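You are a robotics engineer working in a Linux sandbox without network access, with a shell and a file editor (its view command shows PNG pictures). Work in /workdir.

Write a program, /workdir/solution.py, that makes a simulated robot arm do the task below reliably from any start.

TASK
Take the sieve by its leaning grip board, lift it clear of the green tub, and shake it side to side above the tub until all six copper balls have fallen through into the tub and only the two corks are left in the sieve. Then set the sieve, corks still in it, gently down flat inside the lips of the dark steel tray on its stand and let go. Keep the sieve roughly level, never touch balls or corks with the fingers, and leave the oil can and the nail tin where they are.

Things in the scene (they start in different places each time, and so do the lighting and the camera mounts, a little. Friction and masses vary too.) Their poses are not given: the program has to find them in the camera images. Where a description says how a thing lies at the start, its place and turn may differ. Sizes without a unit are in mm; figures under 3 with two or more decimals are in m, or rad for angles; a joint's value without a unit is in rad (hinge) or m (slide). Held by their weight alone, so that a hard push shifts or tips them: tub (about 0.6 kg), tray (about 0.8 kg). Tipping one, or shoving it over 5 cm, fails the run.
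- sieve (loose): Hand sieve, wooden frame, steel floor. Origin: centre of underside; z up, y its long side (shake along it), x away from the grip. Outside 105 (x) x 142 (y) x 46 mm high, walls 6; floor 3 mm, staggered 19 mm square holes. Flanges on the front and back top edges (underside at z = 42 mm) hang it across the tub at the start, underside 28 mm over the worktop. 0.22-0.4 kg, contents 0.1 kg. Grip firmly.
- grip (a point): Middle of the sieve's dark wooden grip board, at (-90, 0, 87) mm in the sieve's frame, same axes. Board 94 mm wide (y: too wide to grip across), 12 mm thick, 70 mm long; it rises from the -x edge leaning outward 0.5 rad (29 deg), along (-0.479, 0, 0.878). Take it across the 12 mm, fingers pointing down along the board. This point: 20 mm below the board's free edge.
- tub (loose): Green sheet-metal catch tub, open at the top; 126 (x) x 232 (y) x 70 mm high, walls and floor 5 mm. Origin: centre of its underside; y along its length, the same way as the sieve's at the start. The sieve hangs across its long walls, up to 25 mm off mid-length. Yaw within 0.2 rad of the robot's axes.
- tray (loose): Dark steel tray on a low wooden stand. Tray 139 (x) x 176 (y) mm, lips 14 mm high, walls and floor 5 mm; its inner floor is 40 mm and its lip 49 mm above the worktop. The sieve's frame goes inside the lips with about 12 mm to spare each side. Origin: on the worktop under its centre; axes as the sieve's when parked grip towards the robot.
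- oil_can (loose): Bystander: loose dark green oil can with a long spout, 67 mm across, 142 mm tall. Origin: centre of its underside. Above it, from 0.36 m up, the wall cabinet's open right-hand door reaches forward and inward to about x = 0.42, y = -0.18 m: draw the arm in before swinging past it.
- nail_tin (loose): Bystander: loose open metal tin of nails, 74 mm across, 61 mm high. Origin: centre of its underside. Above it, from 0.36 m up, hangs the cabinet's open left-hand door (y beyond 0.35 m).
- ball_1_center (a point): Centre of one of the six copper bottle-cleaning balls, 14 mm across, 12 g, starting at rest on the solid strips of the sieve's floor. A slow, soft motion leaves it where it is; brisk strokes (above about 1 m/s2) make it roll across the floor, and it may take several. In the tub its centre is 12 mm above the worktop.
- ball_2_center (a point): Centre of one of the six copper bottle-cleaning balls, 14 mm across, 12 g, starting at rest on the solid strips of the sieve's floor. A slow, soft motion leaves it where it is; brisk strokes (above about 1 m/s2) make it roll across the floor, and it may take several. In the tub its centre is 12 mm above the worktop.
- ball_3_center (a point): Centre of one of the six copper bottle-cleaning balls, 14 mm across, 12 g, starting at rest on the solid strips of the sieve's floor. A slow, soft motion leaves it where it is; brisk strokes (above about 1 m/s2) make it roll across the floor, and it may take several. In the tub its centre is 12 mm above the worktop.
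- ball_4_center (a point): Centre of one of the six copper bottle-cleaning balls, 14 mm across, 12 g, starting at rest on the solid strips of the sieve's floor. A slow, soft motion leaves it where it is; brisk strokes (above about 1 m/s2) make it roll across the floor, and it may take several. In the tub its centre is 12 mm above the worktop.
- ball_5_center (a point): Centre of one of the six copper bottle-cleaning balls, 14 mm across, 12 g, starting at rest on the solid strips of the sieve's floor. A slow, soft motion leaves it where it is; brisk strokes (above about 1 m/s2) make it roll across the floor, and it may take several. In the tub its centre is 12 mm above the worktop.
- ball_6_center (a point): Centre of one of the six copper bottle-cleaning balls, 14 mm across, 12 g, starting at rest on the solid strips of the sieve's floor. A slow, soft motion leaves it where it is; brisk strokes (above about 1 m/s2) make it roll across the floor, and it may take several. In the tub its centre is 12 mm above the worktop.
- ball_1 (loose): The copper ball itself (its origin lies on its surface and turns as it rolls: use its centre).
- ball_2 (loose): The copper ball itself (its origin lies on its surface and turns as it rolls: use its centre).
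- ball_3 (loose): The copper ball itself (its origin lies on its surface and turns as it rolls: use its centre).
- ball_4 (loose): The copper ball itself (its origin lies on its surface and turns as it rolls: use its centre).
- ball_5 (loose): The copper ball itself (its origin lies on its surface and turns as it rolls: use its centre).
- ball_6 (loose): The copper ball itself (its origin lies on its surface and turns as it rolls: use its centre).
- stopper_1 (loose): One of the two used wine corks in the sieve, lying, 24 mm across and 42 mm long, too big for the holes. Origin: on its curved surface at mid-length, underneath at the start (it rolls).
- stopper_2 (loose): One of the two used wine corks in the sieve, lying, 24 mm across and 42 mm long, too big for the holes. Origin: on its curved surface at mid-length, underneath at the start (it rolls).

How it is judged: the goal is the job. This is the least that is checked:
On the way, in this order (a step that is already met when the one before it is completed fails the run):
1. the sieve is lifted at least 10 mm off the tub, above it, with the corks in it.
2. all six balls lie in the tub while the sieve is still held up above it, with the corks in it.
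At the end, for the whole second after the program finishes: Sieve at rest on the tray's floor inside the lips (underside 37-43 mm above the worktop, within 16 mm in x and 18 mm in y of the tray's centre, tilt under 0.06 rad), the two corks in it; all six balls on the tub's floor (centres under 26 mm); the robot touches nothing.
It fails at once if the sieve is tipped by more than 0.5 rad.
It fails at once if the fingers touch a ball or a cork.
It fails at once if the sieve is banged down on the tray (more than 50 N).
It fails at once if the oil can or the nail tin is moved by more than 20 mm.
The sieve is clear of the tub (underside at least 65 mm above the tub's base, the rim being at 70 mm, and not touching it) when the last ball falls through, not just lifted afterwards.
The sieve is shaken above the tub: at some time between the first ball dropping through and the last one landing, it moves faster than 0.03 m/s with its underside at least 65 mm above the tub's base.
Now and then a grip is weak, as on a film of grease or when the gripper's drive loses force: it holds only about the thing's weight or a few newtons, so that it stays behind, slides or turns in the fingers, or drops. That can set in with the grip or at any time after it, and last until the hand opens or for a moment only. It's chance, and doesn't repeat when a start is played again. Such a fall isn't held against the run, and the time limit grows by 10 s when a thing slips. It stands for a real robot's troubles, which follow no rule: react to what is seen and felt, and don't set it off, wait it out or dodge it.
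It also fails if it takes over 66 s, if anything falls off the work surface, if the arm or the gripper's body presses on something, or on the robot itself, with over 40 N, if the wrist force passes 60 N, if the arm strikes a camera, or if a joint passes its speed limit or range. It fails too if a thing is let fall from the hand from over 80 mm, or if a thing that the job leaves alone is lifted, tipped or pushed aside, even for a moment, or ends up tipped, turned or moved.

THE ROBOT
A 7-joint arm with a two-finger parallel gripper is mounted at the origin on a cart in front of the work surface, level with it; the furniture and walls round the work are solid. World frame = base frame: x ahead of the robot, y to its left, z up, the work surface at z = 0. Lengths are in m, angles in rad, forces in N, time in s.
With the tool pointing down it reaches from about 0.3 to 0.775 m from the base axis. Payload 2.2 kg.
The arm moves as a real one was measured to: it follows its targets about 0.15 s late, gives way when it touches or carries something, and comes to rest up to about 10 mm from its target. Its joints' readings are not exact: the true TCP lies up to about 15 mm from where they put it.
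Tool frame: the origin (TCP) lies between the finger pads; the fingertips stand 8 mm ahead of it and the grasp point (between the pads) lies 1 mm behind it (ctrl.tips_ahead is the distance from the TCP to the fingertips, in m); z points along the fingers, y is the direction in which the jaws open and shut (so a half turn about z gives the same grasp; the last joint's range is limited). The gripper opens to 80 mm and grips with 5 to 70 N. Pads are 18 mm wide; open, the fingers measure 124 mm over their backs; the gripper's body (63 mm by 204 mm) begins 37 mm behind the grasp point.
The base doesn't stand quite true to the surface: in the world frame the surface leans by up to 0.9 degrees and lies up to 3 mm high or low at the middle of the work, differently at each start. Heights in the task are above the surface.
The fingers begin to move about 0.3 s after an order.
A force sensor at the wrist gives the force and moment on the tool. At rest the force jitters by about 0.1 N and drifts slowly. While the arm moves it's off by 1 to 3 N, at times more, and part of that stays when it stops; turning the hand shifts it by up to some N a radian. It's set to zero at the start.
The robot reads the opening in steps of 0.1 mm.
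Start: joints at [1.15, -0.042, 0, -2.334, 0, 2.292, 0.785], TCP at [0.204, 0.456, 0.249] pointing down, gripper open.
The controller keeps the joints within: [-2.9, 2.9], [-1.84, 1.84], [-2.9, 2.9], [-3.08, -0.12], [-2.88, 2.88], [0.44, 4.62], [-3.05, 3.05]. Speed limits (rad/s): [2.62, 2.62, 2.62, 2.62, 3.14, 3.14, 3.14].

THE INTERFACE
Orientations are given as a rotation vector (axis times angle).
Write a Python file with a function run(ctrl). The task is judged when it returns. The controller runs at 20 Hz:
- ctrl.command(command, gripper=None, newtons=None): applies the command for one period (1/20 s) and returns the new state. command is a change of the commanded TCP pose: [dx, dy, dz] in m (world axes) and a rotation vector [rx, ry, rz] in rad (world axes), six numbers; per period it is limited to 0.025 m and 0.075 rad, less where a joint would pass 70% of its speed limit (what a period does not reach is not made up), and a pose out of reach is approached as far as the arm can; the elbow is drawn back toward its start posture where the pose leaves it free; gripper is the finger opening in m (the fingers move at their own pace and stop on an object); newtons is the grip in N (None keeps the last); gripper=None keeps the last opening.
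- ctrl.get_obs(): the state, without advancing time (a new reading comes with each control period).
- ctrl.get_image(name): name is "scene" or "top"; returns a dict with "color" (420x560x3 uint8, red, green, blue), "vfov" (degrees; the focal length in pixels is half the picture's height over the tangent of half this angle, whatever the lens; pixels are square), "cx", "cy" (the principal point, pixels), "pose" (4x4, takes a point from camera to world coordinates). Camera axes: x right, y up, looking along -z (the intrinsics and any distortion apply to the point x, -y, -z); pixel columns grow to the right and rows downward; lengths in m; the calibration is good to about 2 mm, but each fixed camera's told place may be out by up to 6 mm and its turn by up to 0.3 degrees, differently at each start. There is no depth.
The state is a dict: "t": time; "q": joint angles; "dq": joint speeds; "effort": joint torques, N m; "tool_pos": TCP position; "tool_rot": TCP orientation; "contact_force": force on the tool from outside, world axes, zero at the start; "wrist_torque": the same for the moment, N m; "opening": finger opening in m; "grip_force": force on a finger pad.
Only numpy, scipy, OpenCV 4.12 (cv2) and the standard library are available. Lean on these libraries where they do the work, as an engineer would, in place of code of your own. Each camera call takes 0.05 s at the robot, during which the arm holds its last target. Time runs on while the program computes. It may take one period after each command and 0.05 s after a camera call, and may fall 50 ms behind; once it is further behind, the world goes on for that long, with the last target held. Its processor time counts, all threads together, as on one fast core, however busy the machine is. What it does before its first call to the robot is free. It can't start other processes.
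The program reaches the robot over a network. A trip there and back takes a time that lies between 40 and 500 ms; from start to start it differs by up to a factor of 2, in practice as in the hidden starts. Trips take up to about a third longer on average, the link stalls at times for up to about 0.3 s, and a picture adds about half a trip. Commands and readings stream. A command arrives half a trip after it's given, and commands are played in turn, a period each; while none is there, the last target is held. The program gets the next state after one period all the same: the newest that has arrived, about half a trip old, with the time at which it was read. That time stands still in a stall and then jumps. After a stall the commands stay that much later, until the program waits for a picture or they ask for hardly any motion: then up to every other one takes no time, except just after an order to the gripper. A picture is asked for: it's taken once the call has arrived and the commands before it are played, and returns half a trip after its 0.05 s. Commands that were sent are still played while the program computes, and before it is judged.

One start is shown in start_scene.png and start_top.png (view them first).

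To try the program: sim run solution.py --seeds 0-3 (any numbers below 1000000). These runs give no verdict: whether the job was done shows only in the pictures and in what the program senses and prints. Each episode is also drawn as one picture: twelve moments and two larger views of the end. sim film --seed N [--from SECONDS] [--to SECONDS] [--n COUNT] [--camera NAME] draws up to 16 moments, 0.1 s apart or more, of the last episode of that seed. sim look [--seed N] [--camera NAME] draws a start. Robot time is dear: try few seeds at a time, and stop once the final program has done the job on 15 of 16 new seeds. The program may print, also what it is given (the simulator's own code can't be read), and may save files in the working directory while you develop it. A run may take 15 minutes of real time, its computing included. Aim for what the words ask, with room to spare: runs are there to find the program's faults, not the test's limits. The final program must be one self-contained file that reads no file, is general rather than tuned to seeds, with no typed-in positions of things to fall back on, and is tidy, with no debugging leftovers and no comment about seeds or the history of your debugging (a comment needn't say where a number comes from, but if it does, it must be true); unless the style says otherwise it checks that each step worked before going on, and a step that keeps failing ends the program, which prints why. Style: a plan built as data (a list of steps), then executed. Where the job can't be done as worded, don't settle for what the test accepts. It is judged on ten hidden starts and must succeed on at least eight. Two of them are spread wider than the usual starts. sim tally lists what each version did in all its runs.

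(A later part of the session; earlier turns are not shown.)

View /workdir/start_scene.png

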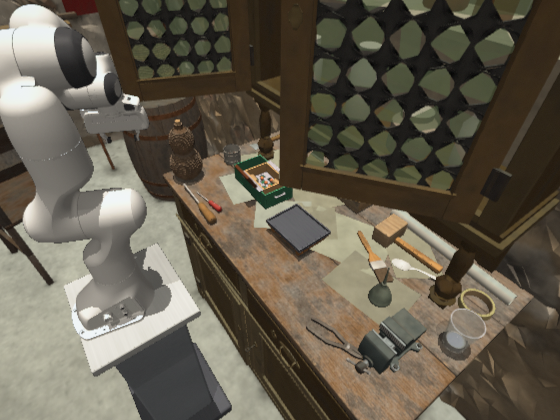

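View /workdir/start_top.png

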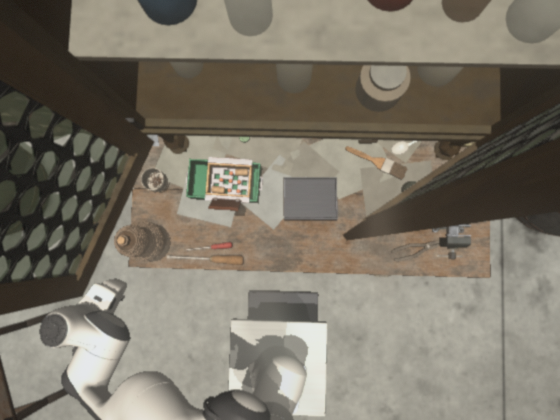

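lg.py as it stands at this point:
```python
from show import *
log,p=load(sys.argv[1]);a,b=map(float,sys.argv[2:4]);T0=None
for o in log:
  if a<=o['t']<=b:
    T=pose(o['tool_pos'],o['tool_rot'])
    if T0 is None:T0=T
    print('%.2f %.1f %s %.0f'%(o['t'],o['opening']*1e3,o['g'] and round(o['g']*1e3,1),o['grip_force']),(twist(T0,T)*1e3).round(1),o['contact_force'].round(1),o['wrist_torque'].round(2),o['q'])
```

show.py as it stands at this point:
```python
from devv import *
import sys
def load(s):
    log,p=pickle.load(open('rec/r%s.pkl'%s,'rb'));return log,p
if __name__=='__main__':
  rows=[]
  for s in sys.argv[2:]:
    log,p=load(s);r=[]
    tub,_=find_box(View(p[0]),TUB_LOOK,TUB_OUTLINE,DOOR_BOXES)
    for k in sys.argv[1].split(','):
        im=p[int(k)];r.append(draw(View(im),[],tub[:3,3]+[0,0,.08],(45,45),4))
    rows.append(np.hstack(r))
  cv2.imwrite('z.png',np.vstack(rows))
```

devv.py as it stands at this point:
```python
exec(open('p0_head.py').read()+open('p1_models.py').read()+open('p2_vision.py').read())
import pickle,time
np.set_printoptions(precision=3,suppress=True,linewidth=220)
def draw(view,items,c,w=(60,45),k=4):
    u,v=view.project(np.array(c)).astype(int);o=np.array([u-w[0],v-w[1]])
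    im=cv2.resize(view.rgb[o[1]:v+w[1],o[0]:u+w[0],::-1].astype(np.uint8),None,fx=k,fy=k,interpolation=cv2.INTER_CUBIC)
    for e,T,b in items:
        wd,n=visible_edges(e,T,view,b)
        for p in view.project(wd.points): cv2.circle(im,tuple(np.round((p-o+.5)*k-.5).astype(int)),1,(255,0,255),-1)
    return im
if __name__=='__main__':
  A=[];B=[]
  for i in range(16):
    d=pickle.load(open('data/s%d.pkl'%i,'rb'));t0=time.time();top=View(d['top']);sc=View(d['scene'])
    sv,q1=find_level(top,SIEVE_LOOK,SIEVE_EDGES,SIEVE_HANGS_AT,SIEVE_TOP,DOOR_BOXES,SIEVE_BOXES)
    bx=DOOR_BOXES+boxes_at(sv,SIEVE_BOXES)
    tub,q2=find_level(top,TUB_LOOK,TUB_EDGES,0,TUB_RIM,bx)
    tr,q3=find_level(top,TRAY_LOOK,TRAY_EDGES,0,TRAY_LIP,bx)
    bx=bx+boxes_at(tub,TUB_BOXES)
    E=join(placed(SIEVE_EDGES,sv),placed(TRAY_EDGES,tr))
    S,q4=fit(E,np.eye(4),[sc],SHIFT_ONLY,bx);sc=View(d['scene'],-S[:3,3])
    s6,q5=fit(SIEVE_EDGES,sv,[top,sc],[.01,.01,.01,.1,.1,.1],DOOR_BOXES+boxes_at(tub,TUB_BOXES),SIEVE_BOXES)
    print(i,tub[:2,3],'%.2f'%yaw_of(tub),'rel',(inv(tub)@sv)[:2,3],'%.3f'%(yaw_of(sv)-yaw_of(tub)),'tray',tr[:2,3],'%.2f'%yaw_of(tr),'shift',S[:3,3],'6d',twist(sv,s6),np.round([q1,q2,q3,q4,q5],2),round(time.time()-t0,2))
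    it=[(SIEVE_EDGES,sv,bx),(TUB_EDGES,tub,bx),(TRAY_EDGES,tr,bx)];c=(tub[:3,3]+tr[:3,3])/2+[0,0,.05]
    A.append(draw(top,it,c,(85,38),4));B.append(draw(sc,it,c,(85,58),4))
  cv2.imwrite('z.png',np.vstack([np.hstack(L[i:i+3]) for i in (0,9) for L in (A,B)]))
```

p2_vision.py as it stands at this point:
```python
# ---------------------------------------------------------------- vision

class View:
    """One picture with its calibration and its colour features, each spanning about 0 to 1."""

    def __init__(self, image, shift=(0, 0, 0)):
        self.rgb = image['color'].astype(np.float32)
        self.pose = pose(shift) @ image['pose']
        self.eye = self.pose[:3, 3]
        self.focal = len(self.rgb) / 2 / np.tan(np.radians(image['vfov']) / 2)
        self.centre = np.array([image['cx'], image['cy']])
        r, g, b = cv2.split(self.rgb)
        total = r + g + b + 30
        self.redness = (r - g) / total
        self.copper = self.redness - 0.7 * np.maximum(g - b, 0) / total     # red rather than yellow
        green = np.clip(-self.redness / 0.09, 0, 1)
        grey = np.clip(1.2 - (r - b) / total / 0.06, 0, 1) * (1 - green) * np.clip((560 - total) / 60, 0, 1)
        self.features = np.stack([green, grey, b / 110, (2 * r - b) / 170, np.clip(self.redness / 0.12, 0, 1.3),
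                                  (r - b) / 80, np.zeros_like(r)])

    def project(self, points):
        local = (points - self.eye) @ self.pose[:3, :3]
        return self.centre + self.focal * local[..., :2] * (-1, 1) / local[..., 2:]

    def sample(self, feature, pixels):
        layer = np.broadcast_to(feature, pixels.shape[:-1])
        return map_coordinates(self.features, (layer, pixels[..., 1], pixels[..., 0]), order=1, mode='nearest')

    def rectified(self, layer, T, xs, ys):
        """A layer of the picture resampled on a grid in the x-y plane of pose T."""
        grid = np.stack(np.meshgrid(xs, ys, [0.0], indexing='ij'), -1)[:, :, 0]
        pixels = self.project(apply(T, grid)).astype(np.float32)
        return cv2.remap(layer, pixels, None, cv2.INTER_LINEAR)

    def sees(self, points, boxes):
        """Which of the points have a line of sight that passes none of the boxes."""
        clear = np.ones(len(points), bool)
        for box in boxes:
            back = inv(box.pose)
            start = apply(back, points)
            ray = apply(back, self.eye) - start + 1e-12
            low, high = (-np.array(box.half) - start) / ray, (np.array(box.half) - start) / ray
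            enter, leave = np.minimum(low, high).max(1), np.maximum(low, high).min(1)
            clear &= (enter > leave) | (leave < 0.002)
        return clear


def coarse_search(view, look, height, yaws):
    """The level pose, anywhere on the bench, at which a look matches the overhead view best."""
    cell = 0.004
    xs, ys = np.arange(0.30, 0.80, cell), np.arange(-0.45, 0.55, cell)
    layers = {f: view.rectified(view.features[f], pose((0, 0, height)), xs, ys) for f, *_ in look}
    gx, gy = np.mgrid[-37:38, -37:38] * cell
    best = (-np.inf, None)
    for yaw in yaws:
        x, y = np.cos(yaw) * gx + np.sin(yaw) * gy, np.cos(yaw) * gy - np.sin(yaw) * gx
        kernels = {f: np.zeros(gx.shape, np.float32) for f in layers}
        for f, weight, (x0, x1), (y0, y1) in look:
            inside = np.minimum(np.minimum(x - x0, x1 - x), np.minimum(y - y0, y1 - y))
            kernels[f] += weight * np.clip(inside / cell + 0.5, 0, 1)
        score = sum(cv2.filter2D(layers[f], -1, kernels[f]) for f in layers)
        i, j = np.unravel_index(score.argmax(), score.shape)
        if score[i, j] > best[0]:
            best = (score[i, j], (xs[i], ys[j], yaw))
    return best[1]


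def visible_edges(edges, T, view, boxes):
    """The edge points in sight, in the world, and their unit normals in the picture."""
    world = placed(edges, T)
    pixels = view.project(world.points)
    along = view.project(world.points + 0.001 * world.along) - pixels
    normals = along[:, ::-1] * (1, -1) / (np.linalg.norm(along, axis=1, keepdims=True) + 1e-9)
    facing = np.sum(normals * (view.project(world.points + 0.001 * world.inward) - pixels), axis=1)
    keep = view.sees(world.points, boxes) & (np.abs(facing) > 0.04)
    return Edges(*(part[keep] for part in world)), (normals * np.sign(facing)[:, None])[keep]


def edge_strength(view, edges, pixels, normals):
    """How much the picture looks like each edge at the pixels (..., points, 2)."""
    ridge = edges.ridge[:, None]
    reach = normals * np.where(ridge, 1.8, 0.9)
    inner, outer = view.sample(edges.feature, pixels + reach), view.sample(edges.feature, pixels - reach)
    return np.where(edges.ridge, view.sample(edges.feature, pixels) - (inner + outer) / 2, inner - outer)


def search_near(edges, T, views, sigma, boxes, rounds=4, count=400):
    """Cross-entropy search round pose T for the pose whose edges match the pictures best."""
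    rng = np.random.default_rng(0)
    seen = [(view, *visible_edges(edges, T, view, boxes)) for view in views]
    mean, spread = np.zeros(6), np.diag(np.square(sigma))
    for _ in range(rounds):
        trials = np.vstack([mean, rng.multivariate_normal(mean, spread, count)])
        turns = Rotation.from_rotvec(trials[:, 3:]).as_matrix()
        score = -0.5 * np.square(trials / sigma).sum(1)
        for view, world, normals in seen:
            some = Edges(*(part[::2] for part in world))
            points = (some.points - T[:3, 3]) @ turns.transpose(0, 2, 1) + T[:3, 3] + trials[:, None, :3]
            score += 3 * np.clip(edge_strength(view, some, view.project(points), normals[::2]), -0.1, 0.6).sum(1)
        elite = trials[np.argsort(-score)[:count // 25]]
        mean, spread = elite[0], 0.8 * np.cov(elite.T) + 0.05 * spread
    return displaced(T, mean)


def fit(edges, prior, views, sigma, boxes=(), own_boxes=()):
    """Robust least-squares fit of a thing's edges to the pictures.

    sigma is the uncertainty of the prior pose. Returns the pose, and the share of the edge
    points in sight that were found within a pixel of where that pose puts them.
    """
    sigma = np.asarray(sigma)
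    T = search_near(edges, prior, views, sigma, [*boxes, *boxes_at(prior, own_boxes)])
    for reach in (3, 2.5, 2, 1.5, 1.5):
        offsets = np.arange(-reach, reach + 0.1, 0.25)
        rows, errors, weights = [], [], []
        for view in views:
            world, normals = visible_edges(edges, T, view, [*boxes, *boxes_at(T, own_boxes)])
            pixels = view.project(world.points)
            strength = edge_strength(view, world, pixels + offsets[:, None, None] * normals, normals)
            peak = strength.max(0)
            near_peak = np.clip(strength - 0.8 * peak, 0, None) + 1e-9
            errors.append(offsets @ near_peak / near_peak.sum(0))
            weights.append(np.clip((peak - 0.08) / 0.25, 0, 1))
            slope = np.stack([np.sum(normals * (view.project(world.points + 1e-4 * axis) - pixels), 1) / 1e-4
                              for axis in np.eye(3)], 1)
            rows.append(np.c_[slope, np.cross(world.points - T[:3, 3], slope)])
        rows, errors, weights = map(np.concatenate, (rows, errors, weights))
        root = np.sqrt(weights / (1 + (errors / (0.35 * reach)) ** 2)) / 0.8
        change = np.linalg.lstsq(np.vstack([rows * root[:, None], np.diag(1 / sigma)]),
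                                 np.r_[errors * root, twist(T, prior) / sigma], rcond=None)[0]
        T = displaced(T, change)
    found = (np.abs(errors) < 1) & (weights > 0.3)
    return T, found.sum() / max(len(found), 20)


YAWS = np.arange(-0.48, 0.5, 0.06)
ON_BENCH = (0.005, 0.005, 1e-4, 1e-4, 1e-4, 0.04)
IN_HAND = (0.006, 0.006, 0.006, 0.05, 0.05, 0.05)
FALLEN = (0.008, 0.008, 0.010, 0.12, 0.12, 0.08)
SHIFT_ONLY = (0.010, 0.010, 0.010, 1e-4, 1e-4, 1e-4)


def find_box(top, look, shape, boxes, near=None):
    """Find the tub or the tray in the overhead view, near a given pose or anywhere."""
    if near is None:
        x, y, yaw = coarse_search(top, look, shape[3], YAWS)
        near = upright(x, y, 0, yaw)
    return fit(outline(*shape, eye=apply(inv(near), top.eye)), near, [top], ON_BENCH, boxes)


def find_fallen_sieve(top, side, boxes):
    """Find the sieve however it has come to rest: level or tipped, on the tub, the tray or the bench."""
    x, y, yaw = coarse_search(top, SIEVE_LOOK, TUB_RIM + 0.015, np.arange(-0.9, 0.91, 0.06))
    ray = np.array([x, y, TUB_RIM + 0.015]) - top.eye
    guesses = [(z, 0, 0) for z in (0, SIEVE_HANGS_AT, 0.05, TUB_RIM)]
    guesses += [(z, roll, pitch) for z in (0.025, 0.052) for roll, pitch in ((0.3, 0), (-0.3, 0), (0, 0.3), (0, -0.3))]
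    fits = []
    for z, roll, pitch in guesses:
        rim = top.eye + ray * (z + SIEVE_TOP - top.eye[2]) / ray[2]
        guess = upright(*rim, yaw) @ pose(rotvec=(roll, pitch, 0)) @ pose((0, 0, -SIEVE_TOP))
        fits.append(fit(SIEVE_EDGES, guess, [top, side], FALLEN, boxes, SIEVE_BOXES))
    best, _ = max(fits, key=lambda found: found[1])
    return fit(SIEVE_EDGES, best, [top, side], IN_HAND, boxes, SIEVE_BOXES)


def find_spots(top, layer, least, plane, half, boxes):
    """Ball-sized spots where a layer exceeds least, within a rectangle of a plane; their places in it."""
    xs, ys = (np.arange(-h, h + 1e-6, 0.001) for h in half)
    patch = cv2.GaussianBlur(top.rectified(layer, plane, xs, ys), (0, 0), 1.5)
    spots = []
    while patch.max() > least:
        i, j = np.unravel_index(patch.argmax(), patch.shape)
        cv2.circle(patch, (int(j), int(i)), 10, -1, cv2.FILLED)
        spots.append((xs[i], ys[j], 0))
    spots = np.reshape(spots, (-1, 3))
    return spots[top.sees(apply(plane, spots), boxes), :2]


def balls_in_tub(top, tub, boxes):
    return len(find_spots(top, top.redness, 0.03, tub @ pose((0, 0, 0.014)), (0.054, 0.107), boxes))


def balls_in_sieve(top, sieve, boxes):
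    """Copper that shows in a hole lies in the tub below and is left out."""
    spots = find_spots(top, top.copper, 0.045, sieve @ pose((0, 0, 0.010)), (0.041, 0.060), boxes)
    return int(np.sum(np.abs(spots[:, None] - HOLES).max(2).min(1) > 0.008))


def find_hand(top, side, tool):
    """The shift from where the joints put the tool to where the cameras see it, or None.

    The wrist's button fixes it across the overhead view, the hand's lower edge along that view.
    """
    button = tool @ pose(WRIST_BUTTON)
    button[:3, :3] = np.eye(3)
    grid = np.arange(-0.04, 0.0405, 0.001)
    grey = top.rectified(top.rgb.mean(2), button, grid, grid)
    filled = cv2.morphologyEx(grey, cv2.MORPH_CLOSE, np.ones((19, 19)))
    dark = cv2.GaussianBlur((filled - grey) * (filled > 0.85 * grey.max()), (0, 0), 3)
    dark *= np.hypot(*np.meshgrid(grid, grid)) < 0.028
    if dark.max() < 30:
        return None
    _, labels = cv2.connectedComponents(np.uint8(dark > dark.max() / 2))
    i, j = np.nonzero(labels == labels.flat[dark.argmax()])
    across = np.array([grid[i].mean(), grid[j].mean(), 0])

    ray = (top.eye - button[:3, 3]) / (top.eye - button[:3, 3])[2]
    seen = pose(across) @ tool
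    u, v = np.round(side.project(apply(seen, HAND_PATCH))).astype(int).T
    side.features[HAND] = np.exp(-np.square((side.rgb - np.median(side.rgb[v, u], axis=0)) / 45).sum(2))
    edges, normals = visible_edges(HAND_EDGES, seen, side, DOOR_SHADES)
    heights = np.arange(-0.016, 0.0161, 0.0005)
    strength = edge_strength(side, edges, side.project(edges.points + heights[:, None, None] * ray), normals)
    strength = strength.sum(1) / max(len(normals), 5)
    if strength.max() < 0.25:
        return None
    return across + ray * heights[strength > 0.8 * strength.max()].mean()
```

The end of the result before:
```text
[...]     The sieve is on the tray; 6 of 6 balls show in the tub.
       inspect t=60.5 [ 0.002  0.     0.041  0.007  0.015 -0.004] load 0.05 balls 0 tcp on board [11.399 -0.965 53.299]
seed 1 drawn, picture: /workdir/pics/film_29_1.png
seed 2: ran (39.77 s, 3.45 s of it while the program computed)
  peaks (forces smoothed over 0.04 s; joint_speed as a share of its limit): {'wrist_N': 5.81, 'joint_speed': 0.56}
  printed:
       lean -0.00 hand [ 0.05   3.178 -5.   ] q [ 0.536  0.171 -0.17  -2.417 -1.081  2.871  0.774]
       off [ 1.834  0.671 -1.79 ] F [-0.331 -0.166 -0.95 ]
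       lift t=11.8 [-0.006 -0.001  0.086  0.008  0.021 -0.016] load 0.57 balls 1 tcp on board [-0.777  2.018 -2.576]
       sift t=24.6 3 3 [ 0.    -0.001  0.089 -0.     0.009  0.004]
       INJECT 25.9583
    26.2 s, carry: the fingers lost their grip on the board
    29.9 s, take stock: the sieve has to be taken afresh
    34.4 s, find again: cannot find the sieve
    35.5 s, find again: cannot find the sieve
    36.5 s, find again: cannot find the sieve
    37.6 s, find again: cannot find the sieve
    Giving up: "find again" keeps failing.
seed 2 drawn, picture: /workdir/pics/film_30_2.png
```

```bash
cd /workdir; python3 lg.py 2 25.8 34 | awk 'NR%3==0' | cut -c1-120; cat > showk.py <<'E'
from show import *
log,p=load(sys.argv[1]);c=eval(sys.argv[2]);ks=[int(k) for k in sys.argv[3].split(',')]
cv2.imwrite('z.png',np.vstack([np.hstack([draw(View(p[k+j]),[],c,(75,60),6) for k in ks]) for j in (0,1)]))
E
python3 showk.py 2 "[.55,.05,.06]" -2; python3 lg.py 1 14.6 33 | awk 'NR%6==0' | cut -c1-170
```

View /workdir/z.png

```text
25.90 11.6 None 70 [ -2.7 -10.8   0.1   0.9   0.4  15.6] [-0.1 -0.5 -3.5] [0.12 1.32 0.01] [ 0.387  0.118 -0.298 -2.487 
26.06 11.6 None 70 [ -7.5 -31.6   0.2   1.9   1.3  44.9] [-1.4  0.6 -2.9] [0.09 1.31 0.02] [ 0.346  0.106 -0.317 -2.512 
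26.21 13.8 None 5 [-11.2 -51.9   0.7   3.6   1.   72.2] [-0.2  0.7 -2.8] [0.04 1.11 0.03] [ 0.302  0.098 -0.334 -2.532 -
26.37 14.5 None 5 [-16.  -72.7   1.    1.7   0.8 109. ] [-0.1  0.3 -3.7] [-0.    1.17  0.03] [ 0.25   0.09  -0.343 -2.55
26.37 14.5 None 5 [-16.  -72.7   1.    1.7   0.8 109. ] [-0.1  0.3 -3.7] [-0.    1.17  0.03] [ 0.25   0.09  -0.343 -2.55
26.66 14.5 None 5 [-21.6 -90.4   1.3   3.6   1.  145.9] [ 0.1 -0.1 -2.5] [-0.13  1.17 -0.05] [ 0.193  0.078 -0.334 -2.59
26.82 14.6 None 6 [-21.8 -87.5   1.8   4.5   0.5 151.5] [-0.4  0.2 -2.3] [-0.02  1.19  0.05] [ 0.193  0.077 -0.328 -2.6 
26.97 14.6 None 6 [-21.8 -87.6   1.8   3.9   0.7 152.3] [-0.3 -0.  -2.6] [-0.03  1.19  0.03] [ 0.193  0.077 -0.328 -2.6 
27.11 14.6 None 6 [-21.7 -87.7   1.7   3.7   0.8 152.5] [-0.3 -0.1 -2.7] [-0.04  1.2   0.02] [ 0.193  0.077 -0.328 -2.60
27.27 14.6 None 5 [-21.8 -87.8   1.7   3.6   1.  152.7] [-0.3 -0.  -2.6] [-0.04  1.2   0.02] [ 0.193  0.077 -0.328 -2.60
27.41 14.5 None 5 [-22.4 -88.2   1.4   1.    1.5 155.3] [-0.1  0.  -2.4] [-0.06  1.09  0.02] [ 0.208  0.077 -0.344 -2.60
27.56 14.4 None 5 [-26.8 -88.3   0.2   0.3   1.9 158.8] [-0.2 -0.5 -2.8] [-0.05  1.12  0.02] [ 0.257  0.077 -0.403 -2.59
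27.71 14.6 None 6 [-29.5 -88.5   1.1  -0.8  -3.7 157.3] [ 0.2  0.1 -2.3] [-0.08  1.21  0.  ] [ 0.326  0.078 -0.483 -2.57
27.86 14.7 None 6 [-31.6 -86.6   0.5  -2.3  -9.7 158.1] [-1.4  0.  -2.8] [-0.04  1.32  0.02] [ 0.382  0.091 -0.542 -2.53
28.01 14.6 None 6 [-28.5 -84.1  -1.1  -1.3 -15.3 156. ] [ 0.2  0.4 -2.4] [-0.02  1.23  0.05] [ 0.321  0.11  -0.471 -2.48
28.16 14.2 None 5 [-23.8 -84.9  -4.5   3.8 -13.4 152.4] [-0.7 -0.6 -2.4] [-0.04  1.07  0.02] [ 0.222  0.129 -0.373 -2.46
28.32 13.9 None 5 [-20.7 -86.5  -6.8  10.6 -10.8 145. ] [-1.3 -0.5 -1.7] [-0.04  1.18  0.03] [ 0.159  0.14  -0.314 -2.45
28.46 13.7 None 5 [-15.8 -86.9  -7.6  13.5 -10.4 142.7] [ 0.4  0.1 -1.4] [-0.04  1.01  0.02] [ 0.131  0.149 -0.288 -2.45
28.61 13.3 None 5 [-14.1 -87.5 -10.7  13.8  -4.4 144.2] [ 0.3  0.1 -2. ] [-0.06  1.03 -0.  ] [ 0.111  0.158 -0.269 -2.46
28.77 12.8 None 5 [-15.  -87.9 -13.6  15.2   1.3 144.5] [-0.4 -0.2 -1.2] [-0.09  1.03 -0.02] [ 0.093  0.164 -0.252 -2.46
28.91 12.5 None 5 [-17.1 -87.3 -15.9  14.    6.4 152.9] [ 0.3  0.3 -1.9] [-0.11  0.9  -0.04] [ 0.073  0.167 -0.232 -2.46
29.06 12.1 None 5 [-23.1 -86.1 -19.1  15.7  13.5 163.9] [ 0.2 -0.8 -1.8] [-0.09  0.94 -0.03] [ 0.025  0.167 -0.184 -2.45
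29.21 11.9 None 5 [-25.8 -85.9 -20.4  14.   12.8 168.4] [ 0.  -0.8 -0.1] [-0.07  0.67 -0.06] [-0.051  0.169 -0.104 -2.44
29.37 12.1 None 5 [-26.2 -86.7 -21.3   9.5   7.1 167. ] [ 0.2 -1.1  1.6] [-0.1   0.64 -0.11] [-0.144  0.171 -0.005 -2.42
29.52 12.5 None 5 [-26.3 -88.  -23.6   3.9   2.9 162.2] [-0.3 -0.6  1.5] [-0.11  0.68 -0.11] [-0.228  0.178  0.085 -2.41
29.67 12.8 None 5 [-25.  -88.5 -25.8   2.8  -0.1 157.5] [-1.2 -1.1  1.8] [-0.14  0.7  -0.12] [-0.294  0.187  0.155 -2.41
29.82 12.7 None 5 [-24.2 -88.5 -25.9   7.   -1.8 154.1] [-1.2 -0.7  0.9] [-0.12  0.78 -0.09] [-0.337  0.19   0.198 -2.41
29.96 12.7 None 5 [-23.7 -88.2 -25.9   8.7  -3.4 151.9] [-1.3 -1.2  0.8] [-0.14  0.8  -0.09] [-0.368  0.192  0.23  -2.41
30.11 12.2 None 19 [-23.2 -88.  -25.8  10.4  -5.3 149.6] [ 0.6 -0.7  1.2] [-0.01  0.49 -0.07] [-0.396  0.194  0.259 -2.4
30.26 12.2 None 19 [-22.7 -87.9 -25.7  11.2  -6.8 148.8] [-0.9 -0.7  0.9] [-0.13  0.81 -0.1 ] [-0.421  0.196  0.284 -2.4
30.42 14.3 None 1 [-22.4 -88.  -25.9  11.   -7.3 150.8] [-0.4 -0.2 -1.1] [-0.12  0.97 -0.02] [-0.445  0.199  0.308 -2.41
30.55 26.3 None 1 [-22.6 -87.4 -27.4  10.3  -5.4 154. ] [-0.5  0.2 -1.3] [-0.07  1.    0.02] [-0.462  0.204  0.326 -2.41
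30.63 34.5 None 0 [-22.7 -87.1 -28.   10.6  -4.8 155.8] [-0.7  0.  -0.2] [-0.08  0.81  0.01] [-0.472  0.206  0.336 -2.41
30.63 34.5 None 0 [-22.7 -87.1 -28.   10.6  -4.8 155.8] [-0.7  0.  -0.2] [-0.08  0.81  0.01] [-0.472  0.206  0.336 -2.41
31.01 50.0 None 0 [-21.2 -87.3 -26.2  10.   -9.2 158.1] [-0.2 -0.1  0.3] [-0.09  0.78  0.01] [-0.509  0.207  0.373 -2.41
31.16 50.0 None 0 [-20.9 -87.2 -25.9   9.7 -10.  158.4] [-0.  -0.   0.1] [-0.08  0.77  0.01] [-0.517  0.207  0.381 -2.41
31.31 50.0 None 0 [-20.8 -87.1 -26.    9.5 -10.2 158.6] [-0.1 -0.1  0.2] [-0.08  0.78  0.02] [-0.528  0.208  0.392 -2.41
31.47 50.0 None 0 [-20.8 -87.1 -25.8  10.4  -9.9 158.5] [-0.1 -0.   0. ] [-0.1   0.79  0.01] [-0.54   0.208  0.403 -2.41
31.61 54.7 None 0 [-20.6 -86.9 -25.8  12.1  -7.2 157.2] [-0.1 -0.1 -0.2] [-0.08  0.77  0.02] [-0.545  0.208  0.408 -2.41
31.76 69.0 None 0 [-20.9 -86.3 -24.   11.5  -2.9 154.9] [ 0.3 -0.6 -0.7] [-0.1   0.78  0.  ] [-0.547  0.199  0.408 -2.43
31.91 79.2 None 0 [-23.8 -85.6 -16.8  10.3  -2.2 154.5] [-0.1  0.6  0. ] [-0.06  0.77  0.03] [-0.547  0.167  0.403 -2.46
32.06 79.9 None 0 [-28.3 -88.   -8.9   7.5  -2.3 152.2] [-0.3  0.8  0.2] [-0.09  0.76  0.01] [-0.547  0.127  0.393 -2.50
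32.21 80.0 None 0 [-32.2 -89.5  -3.6   5.8  -0.5 150.4] [-0.4  0.2  0. ] [-0.09  0.77 -0.  ] [-0.54   0.095  0.379 -2.53
32.36 80.0 None 0 [-34.7 -89.3   0.2   5.4   2.1 149.7] [0.1 0.6 0.4] [-0.06  0.77  0.01] [-0.525  0.07   0.364 -2.571 -
32.48 80.0 None 0 [-36.1 -89.1   2.9   5.9   3.9 149.2] [-0.2  0.1  0.2] [-0.06  0.76  0.  ] [-0.512  0.052  0.354 -2.59
32.67 80.0 None 0 [-37.8 -89.1   7.2   8.2   6.5 147.8] [-0.3  0.1  0.1] [-0.05  0.75  0.01] [-0.481  0.022  0.336 -2.64
32.81 80.0 None 0 [-39.4 -89.9   9.7   7.3   9.7 146.9] [ 0.3  0.1 -0.1] [-0.08  0.75  0.  ] [-0.406 -0.003  0.284 -2.69
32.96 80.0 None 0 [-42.5 -90.2  12.8   3.7  10.4 148.9] [-0.7  0.1 -0.2] [-0.07  0.75  0.01] [-0.275 -0.028  0.176 -2.72
33.11 80.0 None 0 [-45.  -89.5  16.7   3.5   6.1 151. ] [-0.4  0.2 -0.1] [-0.05  0.75  0.01] [-0.182 -0.048  0.098 -2.74
33.26 80.0 None 0 [-46.5 -89.4  18.5   4.    4.1 151.5] [-0.2 -0.   0.3] [-0.06  0.77  0.  ] [-0.145 -0.059  0.068 -2.75
33.41 80.0 None 0 [-47.  -90.   18.4   4.    5.2 151.2] [-0.2  0.2 -0.1] [-0.04  0.76  0.02] [-0.14  -0.061  0.066 -2.76
33.57 80.0 None 0 [-46.9 -91.4  18.1   3.4   6.3 150.1] [-0.4  0.1 -0.1] [-0.07  0.75  0.  ] [-0.139 -0.061  0.066 -2.76
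33.72 80.0 None 0 [-46.8 -92.   17.9   3.2   7.1 149.7] [-0.3 -0.1  0.2] [-0.07  0.75  0.  ] [-0.138 -0.061  0.067 -2.76
14.87 12.6 None 5 [-0.9 34.  -0.5  7.1  2.1 65.7] [-0.2  3.  -2.2] [0.5  1.23 0.29] [-0.358  0.143  0.207 -2.44  -1.689  3.108  0.552]
15.18 19.5 None 6 [ 1.  -5.8  1.2 -4.  -2.  -4.3] [ 0.6 -2.3 -3.8] [-0.01  1.18 -0.21] [-0.379  0.142  0.154 -2.433 -1.689  3.108  0.548]
15.47 19.6 None 5 [ 1.2 -4.7  1.2 -4.1 -2.1 -2.4] [ 0.1  0.3 -2.8] [0.27 1.25 0.03] [-0.374  0.142  0.151 -2.433 -1.689  3.108  0.548]
15.78 19.6 None 5 [ 1.2 -4.5  1.2 -4.1 -2.1 -2. ] [ 0.1  0.3 -3. ] [0.25 1.26 0.02] [-0.374  0.142  0.151 -2.433 -1.688  3.108  0.548]
16.07 19.5 None 5 [ 0.5 -4.   0.7 -4.3 -2.2 -0.8] [-0.  -0.2 -2.8] [0.2  1.14 0.02] [-0.373  0.142  0.151 -2.433 -1.698  3.108  0.557]
16.37 18.4 None 4 [-3.  -3.8 -4.2 -3.9 -3.7  1.3] [-0.2  0.8 -0.6] [0.17 0.93 0.09] [-0.373  0.151  0.151 -2.426 -1.779  3.108  0.636]
16.68 16.6 None 4 [ -0.1  -3.4 -10.5   2.7  -7.4   1.2] [-0.1  0.   1.8] [ 0.08  0.67 -0.02] [-0.373  0.178  0.155 -2.399 -1.851  3.108  0.712]
16.97 16.2 None 4 [  2.4  -2.2 -12.1   6.9  -9.2   2.8] [-0.  -0.   1.8] [ 0.05  0.7  -0.02] [-0.381  0.189  0.167 -2.389 -1.865  3.108  0.727]
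17.27 14.5 None 17 [  1.6  -2.1 -14.6   9.8  -5.    2. ] [-0.3 -0.1  0.6] [ 0.08  0.86 -0.05] [-0.397  0.195  0.182 -2.389 -1.866  3.106  0.727]
17.52 23.8 None 1 [  2.3  -1.8 -14.1  10.3  -6.7   1.7] [ 1.5  0.5 -0.4] [0.19 0.65 0.05] [-0.409  0.195  0.195 -2.388 -1.866  3.104  0.727]
17.88 49.7 None 1 [  2.6  -1.5 -14.2  10.8  -7.2   0.9] [ 1.1  0.5 -0.5] [0.2  0.73 0.05] [-0.422  0.196  0.209 -2.387 -1.866  3.101  0.727]
18.17 50.1 None 1 [  2.7  -1.4 -14.1  12.1  -7.6   0.4] [ 1.   0.4 -0.4] [0.18 0.72 0.04] [-0.432  0.197  0.219 -2.387 -1.866  3.1    0.727]
18.48 74.9 None 0 [  2.6   0.   -5.8  11.9 -12.   -4.1] [0.2 0.2 0.5] [ 0.15  0.8  -0.01] [-0.433  0.172  0.221 -2.405 -1.805  3.103  0.674]
18.77 80.0 None 0 [-10.7   4.4  20.2   6.3 -15.5  -5.8] [-0.4  1.   1. ] [0.16 0.79 0.01] [-0.433  0.06   0.219 -2.501 -1.592  3.119  0.474]
19.07 80.0 None 0 [-22.5   2.4  30.9  -3.  -10.2 -10.9] [-0.4 -0.1  0.2] [ 0.15  0.81 -0.  ] [-0.429 -0.006  0.209 -2.566 -1.462  3.122  0.346]
20.54 80.0 None 0 [-23.4   2.4  30.5  -2.8  -8.4 -10.9] [-0.   0.3  0.3] [ 0.19  0.8  -0.  ] [-0.399 -0.007  0.179 -2.569 -1.457  3.122  0.34 ]
20.84 80.0 None 0 [-23.4   2.3  30.5  -2.8  -8.4 -11.1] [-0.1  0.2  0.4] [ 0.17  0.79 -0.  ] [-0.394 -0.007  0.173 -2.569 -1.457  3.122  0.34 ]
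21.14 80.0 None 0 [-23.7   1.8  30.5  -1.   -7.8  -9.6] [ 0.   0.6 -0.1] [0.19 0.79 0.  ] [-0.382 -0.007  0.158 -2.571 -1.452  3.126  0.333]
21.44 80.0 None 0 [-27.1  -4.5  26.9  40.4   7.4  14.5] [-0.2 -0.4  0.5] [ 0.09  0.8  -0.02] [-0.381  0.003  0.12  -2.599 -1.319  3.19   0.166]
21.74 80.0 None 0 [-24.3  -3.   19.5  84.   28.4  40. ] [-0.1 -0.3  0.9] [ 0.03  0.74 -0.01] [-0.451  0.021  0.213 -2.659 -0.915  3.239 -0.226]
22.04 80.0 None 0 [-27.4  -5.5  17.2  90.5  36.6  42.5] [ 0.3 -0.   0.3] [-0.    0.75 -0.01] [-0.918  0.023  0.682 -2.678 -0.836  3.239 -0.309]
22.33 80.0 None 0 [-29.2  -8.7  13.9 103.6  42.1  47.7] [0.  0.3 0.7] [-0.    0.74  0.01] [-1.172  0.046  0.92  -2.678 -0.847  3.239 -0.322]
22.64 80.0 None 0 [-30.3  -9.9  10.7 117.   47.2  63.5] [-0.3 -0.3  0.8] [-0.04  0.73  0.  ] [-1.277  0.075  1.013 -2.678 -0.847  3.239 -0.353]
22.94 80.0 None 0 [-30.9 -11.5   7.8 132.1  50.7  82.9] [0.2 0.7 0.9] [-0.07  0.73 -0.  ] [-1.342  0.109  1.065 -2.677 -0.844  3.239 -0.393]
23.24 80.0 None 0 [-31.2 -14.2   4.  159.2  52.6 104.3] [0.1 0.3 0.7] [-0.11  0.73 -0.  ] [-1.4    0.16   1.106 -2.677 -0.823  3.239 -0.46 ]
23.53 80.0 None 0 [-32.4 -21.1  -4.8 207.5  64.1 137.5] [-0.1 -0.2 -0.2] [-0.25  0.74 -0.01] [-1.47   0.263  1.138 -2.668 -0.804  3.217 -0.565]
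23.84 80.0 None 0 [-28.9 -18.8  -7.3 252.4  58.2 158.9] [-0.1 -0.   0.2] [-0.27  0.72  0.01] [-1.491  0.331  1.154 -2.661 -0.758  3.211 -0.644]
24.13 80.0 None 0 [-26.3 -18.6  -5.8 254.   55.4 160.2] [-0.2  0.3  0.5] [-0.3   0.72  0.02] [-1.491  0.332  1.165 -2.661 -0.71   3.211 -0.683]
24.68 80.0 None 0 [-25.9 -18.5  -6.1 256.2  57.2 161.5] [0.  0.3 0.1] [-0.3   0.71  0.  ] [-1.491  0.332  1.173 -2.666 -0.657  3.21  -0.729]
24.97 80.0 None 0 [-26.3 -19.2  -8.5 257.7  62.4 159.9] [ 0.5 -0.3 -0. ] [-0.29  0.67 -0.01] [-1.478  0.332  1.164 -2.668 -0.624  3.21  -0.757]
25.27 80.0 None 0 [-24.8 -16.  -23.4 256.5  87.7 159.9] [0.4 0.2 0.6] [-0.3   0.69  0.  ] [-1.329  0.332  1.035 -2.657 -0.567  3.22  -0.794]
25.57 80.0 None 0 [-15.1 -14.8 -33.2 247.2  79.  159.5] [-0.2  0.3  0.5] [-0.29  0.67  0.  ] [-1.144  0.334  0.872 -2.633 -0.506  3.262 -0.831]
25.88 80.0 None 0 [ -7.8 -13.2 -44.2 248.3  72.6 161.5] [0.8 0.6 0.4] [-0.29  0.68 -0.  ] [-1.011  0.358  0.755 -2.612 -0.457  3.298 -0.87 ]
26.18 80.0 None 0 [ -1.7 -11.3 -57.4 256.5  72.2 164.4] [ 0.3  0.2 -0.2] [-0.31  0.69  0.  ] [-0.92   0.398  0.674 -2.589 -0.418  3.323 -0.906]
26.48 80.0 None 0 [  2.9  -9.4 -66.2 260.6  72.3 166.1] [ 0.1  0.6 -0.2] [-0.31  0.7  -0.01] [-0.864  0.427  0.629 -2.57  -0.39   3.339 -0.929]
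26.77 80.0 None 0 [  3.7 -10.  -66.5 259.2  71.3 166. ] [-0.   0.   0.5] [-0.3   0.69 -0.  ] [-0.86   0.428  0.626 -2.569 -0.381  3.34  -0.937]
27.07 77.9 None 0 [  3.8 -10.5 -66.6 258.2  71.3 166. ] [0.1 0.3 0.2] [-0.3  0.7  0. ] [-0.86   0.428  0.626 -2.569 -0.375  3.34  -0.943]
27.37 50.2 None 0 [  3.9 -10.8 -66.7 257.4  71.4 165.8] [-0.   0.1  0.3] [-0.3   0.68  0.  ] [-0.859  0.428  0.626 -2.569 -0.37   3.34  -0.948]
27.68 24.6 22.5 0 [  4.  -11.1 -66.8 256.5  71.5 165.7] [0.1 0.  0.3] [-0.3   0.69  0.01] [-0.858  0.428  0.626 -2.569 -0.363  3.34  -0.954]
27.98 23.9 19.5 0 [  4.1 -11.4 -66.9 255.7  71.6 165.6] [-0.   0.2  0.2] [-0.3   0.69  0.  ] [-0.857  0.428  0.626 -2.569 -0.358  3.34  -0.959]
28.27 21.1 16.5 0 [  4.2 -11.7 -67.  255.   71.7 165.5] [ 0.1 -0.   0.2] [-0.29  0.68  0.  ] [-0.856  0.428  0.626 -2.569 -0.353  3.34  -0.963]
28.57 18.3 13.5 1 [  4.9 -11.5 -66.4 254.5  67.9 166. ] [0.9 0.2 0.9] [-0.22  0.45 -0.01] [-0.855  0.428  0.626 -2.569 -0.349  3.344 -0.967]
28.88 15.1 10.5 1 [  5.6 -11.5 -65.7 254.1  64.7 166.4] [1.1 0.5 2.3] [-0.18  0.31 -0.  ] [-0.855  0.428  0.627 -2.568 -0.345  3.346 -0.971]
29.18 12.2 None 2 [  6.4 -11.3 -65.  253.8  62.  166.6] [0.8 0.6 3.2] [-0.15  0.28  0.01] [-0.855  0.428  0.629 -2.567 -0.341  3.348 -0.974]
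29.47 11.7 None 38 [  6.4 -11.4 -65.1 253.4  62.2 167.3] [-1.2  0.9  2.8] [-0.13  0.78  0.13] [-0.855  0.428  0.629 -2.567 -0.338  3.348 -0.977]
29.77 11.7 None 38 [  6.5 -11.4 -65.1 253.3  62.1 167.2] [-0.9  1.   2.1] [-0.14  0.79  0.13] [-0.855  0.428  0.63  -2.567 -0.336  3.348 -0.979]
30.07 11.7 None 38 [  6.6 -11.5 -65.1 253.2  62.  167. ] [-0.8  0.9  2.3] [-0.15  0.79  0.11] [-0.855  0.428  0.63  -2.567 -0.333  3.348 -0.981]
30.37 11.7 None 38 [  6.6 -11.5 -65.1 253.1  62.  167. ] [-0.9  0.8  2.5] [-0.14  0.8   0.12] [-0.855  0.428  0.631 -2.568 -0.33   3.348 -0.983]
30.68 11.7 None 38 [  6.7 -10.8 -64.9 254.1  61.9 166.5] [ 0.4 -0.2 -1.8] [-0.52  1.05 -0.07] [-0.855  0.428  0.633 -2.568 -0.327  3.348 -0.984]
30.97 11.7 None 38 [  7.1  -6.1 -59.3 268.9  55.  170.4] [ 0.6 -0.  -4. ] [-0.48  1.24  0.01] [-0.903  0.428  0.686 -2.573 -0.327  3.342 -0.984]
31.27 11.7 None 38 [  9.8  -6.6 -43.7 285.9  51.6 168.4] [ 0.9  0.5 -2.7] [-0.51  1.21 -0.  ] [-1.026  0.417  0.808 -2.574 -0.327  3.297 -0.984]
31.57 11.7 None 38 [  7.1  -8.7 -24.3 277.   62.  173.4] [ 0.5  0.1 -3.5] [-0.52  1.23  0.01] [-1.167  0.379  0.95  -2.588 -0.327  3.233 -0.984]
31.88 11.7 None 38 [  2.3 -10.   -7.8 260.8  73.5 178.5] [-0.   0.3 -2.4] [-0.49  1.18  0.01] [-1.307  0.342  1.095 -2.604 -0.324  3.178 -0.984]
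32.17 11.7 None 38 [ -1.6 -10.1  -1.9 257.   82.2 168.7] [-0.1 -0.  -3. ] [-0.47  1.18  0.  ] [-1.371  0.321  1.164 -2.616 -0.304  3.156 -0.984]
32.80 11.7 None 38 [ -2.5 -10.   -2.1 261.8  84.8 158.7] [-0.1  0.2 -2.8] [-0.47  1.17  0.01] [-1.373  0.317  1.171 -2.62  -0.278  3.155 -0.992]
```

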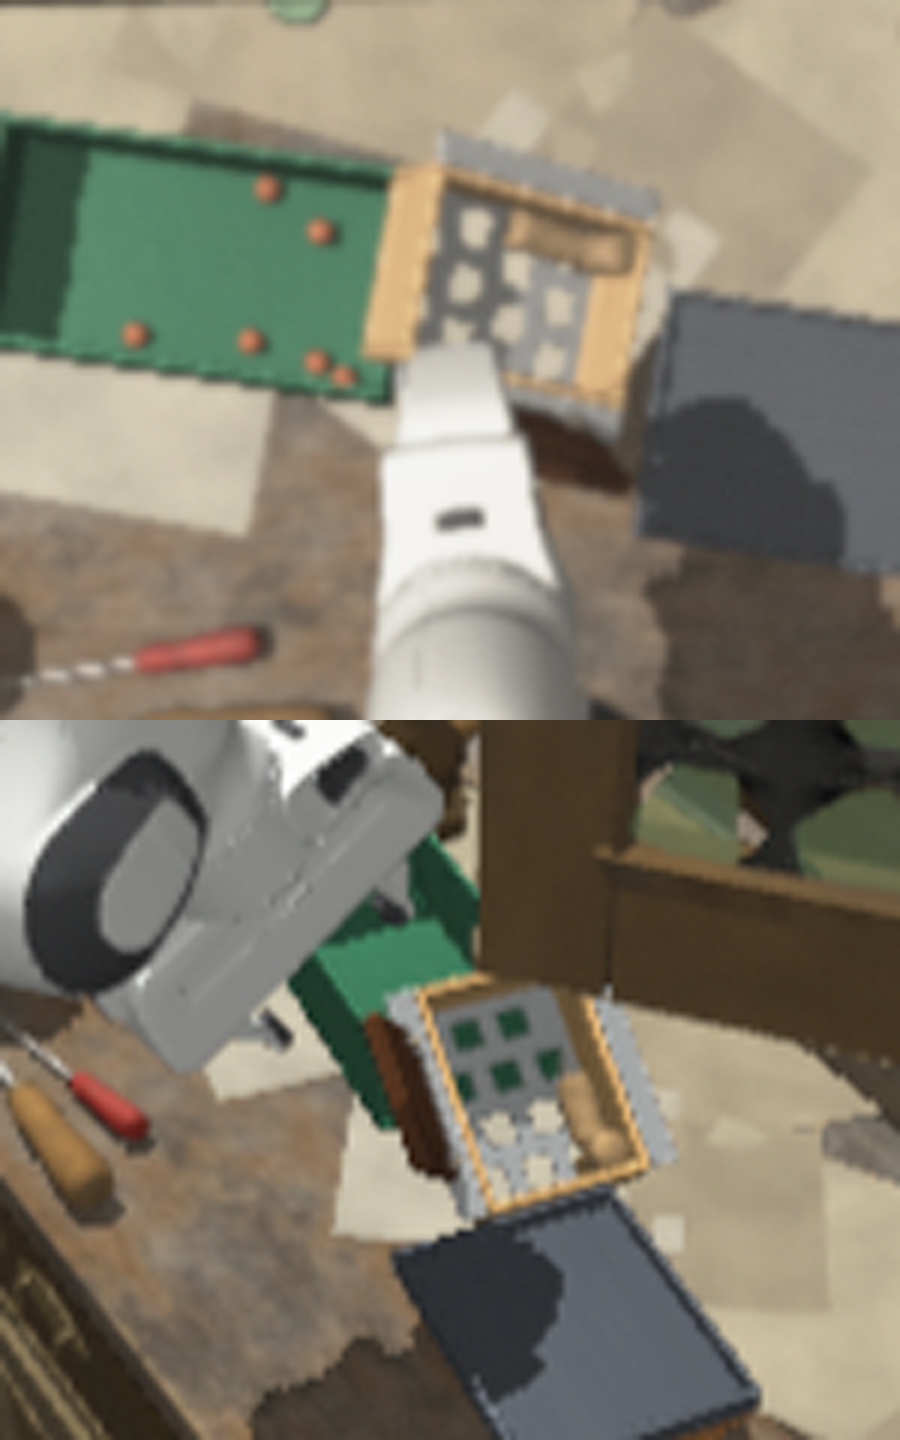

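```bash
cd /workdir; python3 lg.py 1 29 60 | awk 'NR%40==0{printf "%s:%s ",$1,$4}'; echo;  python3 lg.py 0 18 50 | awk 'NR%40==0{printf "%s:%s ",$1,$4}'; echo; cp rec/r2.pkl rec/rtip.pkl; cp rec/r1.pkl rec/rweak.pkl
python3 - <<'E'
s=open('p2_vision.py').read()
a=s.index("def find_fallen_sieve");b=s.index("def find_spots")
s=s[:a]+'''def find_fallen_sieve(top, side, boxes):
    """Find the sieve however it has come to rest: level or tipped, on the tub, the tray or the bench."""
    x, y, yaw = coarse_search(top, SIEVE_LOOK, TUB_RIM + 0.015, np.arange(-0.9, 0.91, 0.06))
    ray = np.array([x, y, TUB_RIM + 0.015]) - top.eye
    guesses = [(z, 0, 0) for z in (0, SIEVE_HANGS_AT, 0.05, TUB_RIM)]
    for s in (-1, 1):
        guesses += [(z, *tip) for z in (0.025, 0.055) for tip in ((s * 0.3, 0), (0, s * 0.3))]
        guesses += [(0.045, s * 0.65, 0), (0.04, 0, s * 0.6)]
    fits = []
    for z, roll, pitch in guesses:
        rim = top.eye + ray * (z + SIEVE_TOP - top.eye[2]) / ray[2]
        guess = upright(*rim, yaw) @ pose(rotvec=(roll, pitch, 0)) @ pose((0, 0, -SIEVE_TOP))
        fits.append(fit(SIEVE_EDGES, guess, [top, side], FALLEN, boxes, SIEVE_BOXES))
        if fits[-1][1] > 0.92:
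            break
    for sigma in (FALLEN, IN_HAND):
        best, _ = max(fits, key=lambda found: found[1])
        fits.append(fit(SIEVE_EDGES, best, [top, side], sigma, boxes, SIEVE_BOXES))
    return max(fits[-2:], key=lambda found: found[1])


'''+s[b:]
s=s.replace("FALLEN = (0.008, 0.008, 0.010,","FALLEN = (0.010, 0.010, 0.010,")
open('p2_vision.py','w').write(s)
E
cat > devf.py <<'E'
from show import *
log,p=load(sys.argv[1]);top=View(p[0]);tub,m=find_box(top,TUB_LOOK,TUB_OUTLINE,DOOR_BOXES)
x,y,a=coarse_search(top,SIEVE_LOOK,.074,YAWS);sv,m=fit(SIEVE_EDGES,upright(x,y,.028,a),[top],ON_BENCH,DOOR_SHADES,SIEVE_BOXES)
S,_=fit(placed(SIEVE_EDGES,sv),np.eye(4),[View(p[1])],SHIFT_ONLY,DOOR_SHADES+boxes_at(sv,SIEVE_BOXES)+boxes_at(tub,TUB_BOXES));out=[]
for k in map(int,sys.argv[2:]):
    T=pose(p[k]['obs']['tool_pos'],p[k]['obs']['tool_rot']);V=[View(p[k]),View(p[k+1],-S[:3,3])];b=DOOR_SHADES+boxes_at(T,HAND_BOXES)+boxes_at(tub,TUB_BOXES)
    t0=time.time();sv,m=find_fallen_sieve(*V,b);print(p[k]['obs']['t'],twist(tub,sv),m,time.time()-t0,coarse_search(V[0],SIEVE_LOOK,.085,np.arange(-.9,.91,.06)),sv[:3,3])
    out.append(np.vstack([draw(v,[(SIEVE_EDGES,sv,b+boxes_at(sv,SIEVE_BOXES))],sv[:3,3]+[0,0,.05],(50,50),6) for v in V]))
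cv2.imwrite('z.png',np.hstack(out))
E
OMP_NUM_THREADS=1 python3 devf.py tip -2 -4 -6
```

View /workdir/z.png

```text
30.97:38 33.31:38 35.55:70 37.55:70 40.30:70 42.29:70 44.63:70 46.64:70 48.90:70 50.90:70 53.41:70 55.70:70 57.95:20 59.96:0 
19.98:70 22.15:70 24.73:70 26.73:70 29.18:70 31.44:70 33.43:70 35.67:70 37.67:70 39.67:70 42.00:70 44.47:70 46.47:70 48.82:0 
37.4583 [ 0.058 -0.553  0.047  0.075  0.507  0.207] 0.24285714285714285 1.0020182132720947 (np.float64(0.6720000000000004), np.float64(-0.3459999999999999), np.float64(0.059999999999999054)) [ 0.671 -0.36   0.047]
36.3417 [ 0.058 -0.562  0.045  0.009  0.475  0.146] 0.28703703703703703 1.0800080299377441 (np.float64(0.6720000000000004), np.float64(-0.3459999999999999), np.float64(0.059999999999999054)) [ 0.671 -0.369  0.045]
35.2417 [ 0.058 -0.564  0.044 -0.009  0.474  0.135] 0.2857142857142857 1.0720915794372559 (np.float64(0.6720000000000004), np.float64(-0.3459999999999999), np.float64(0.059999999999999054)) [ 0.671 -0.371  0.044]
```

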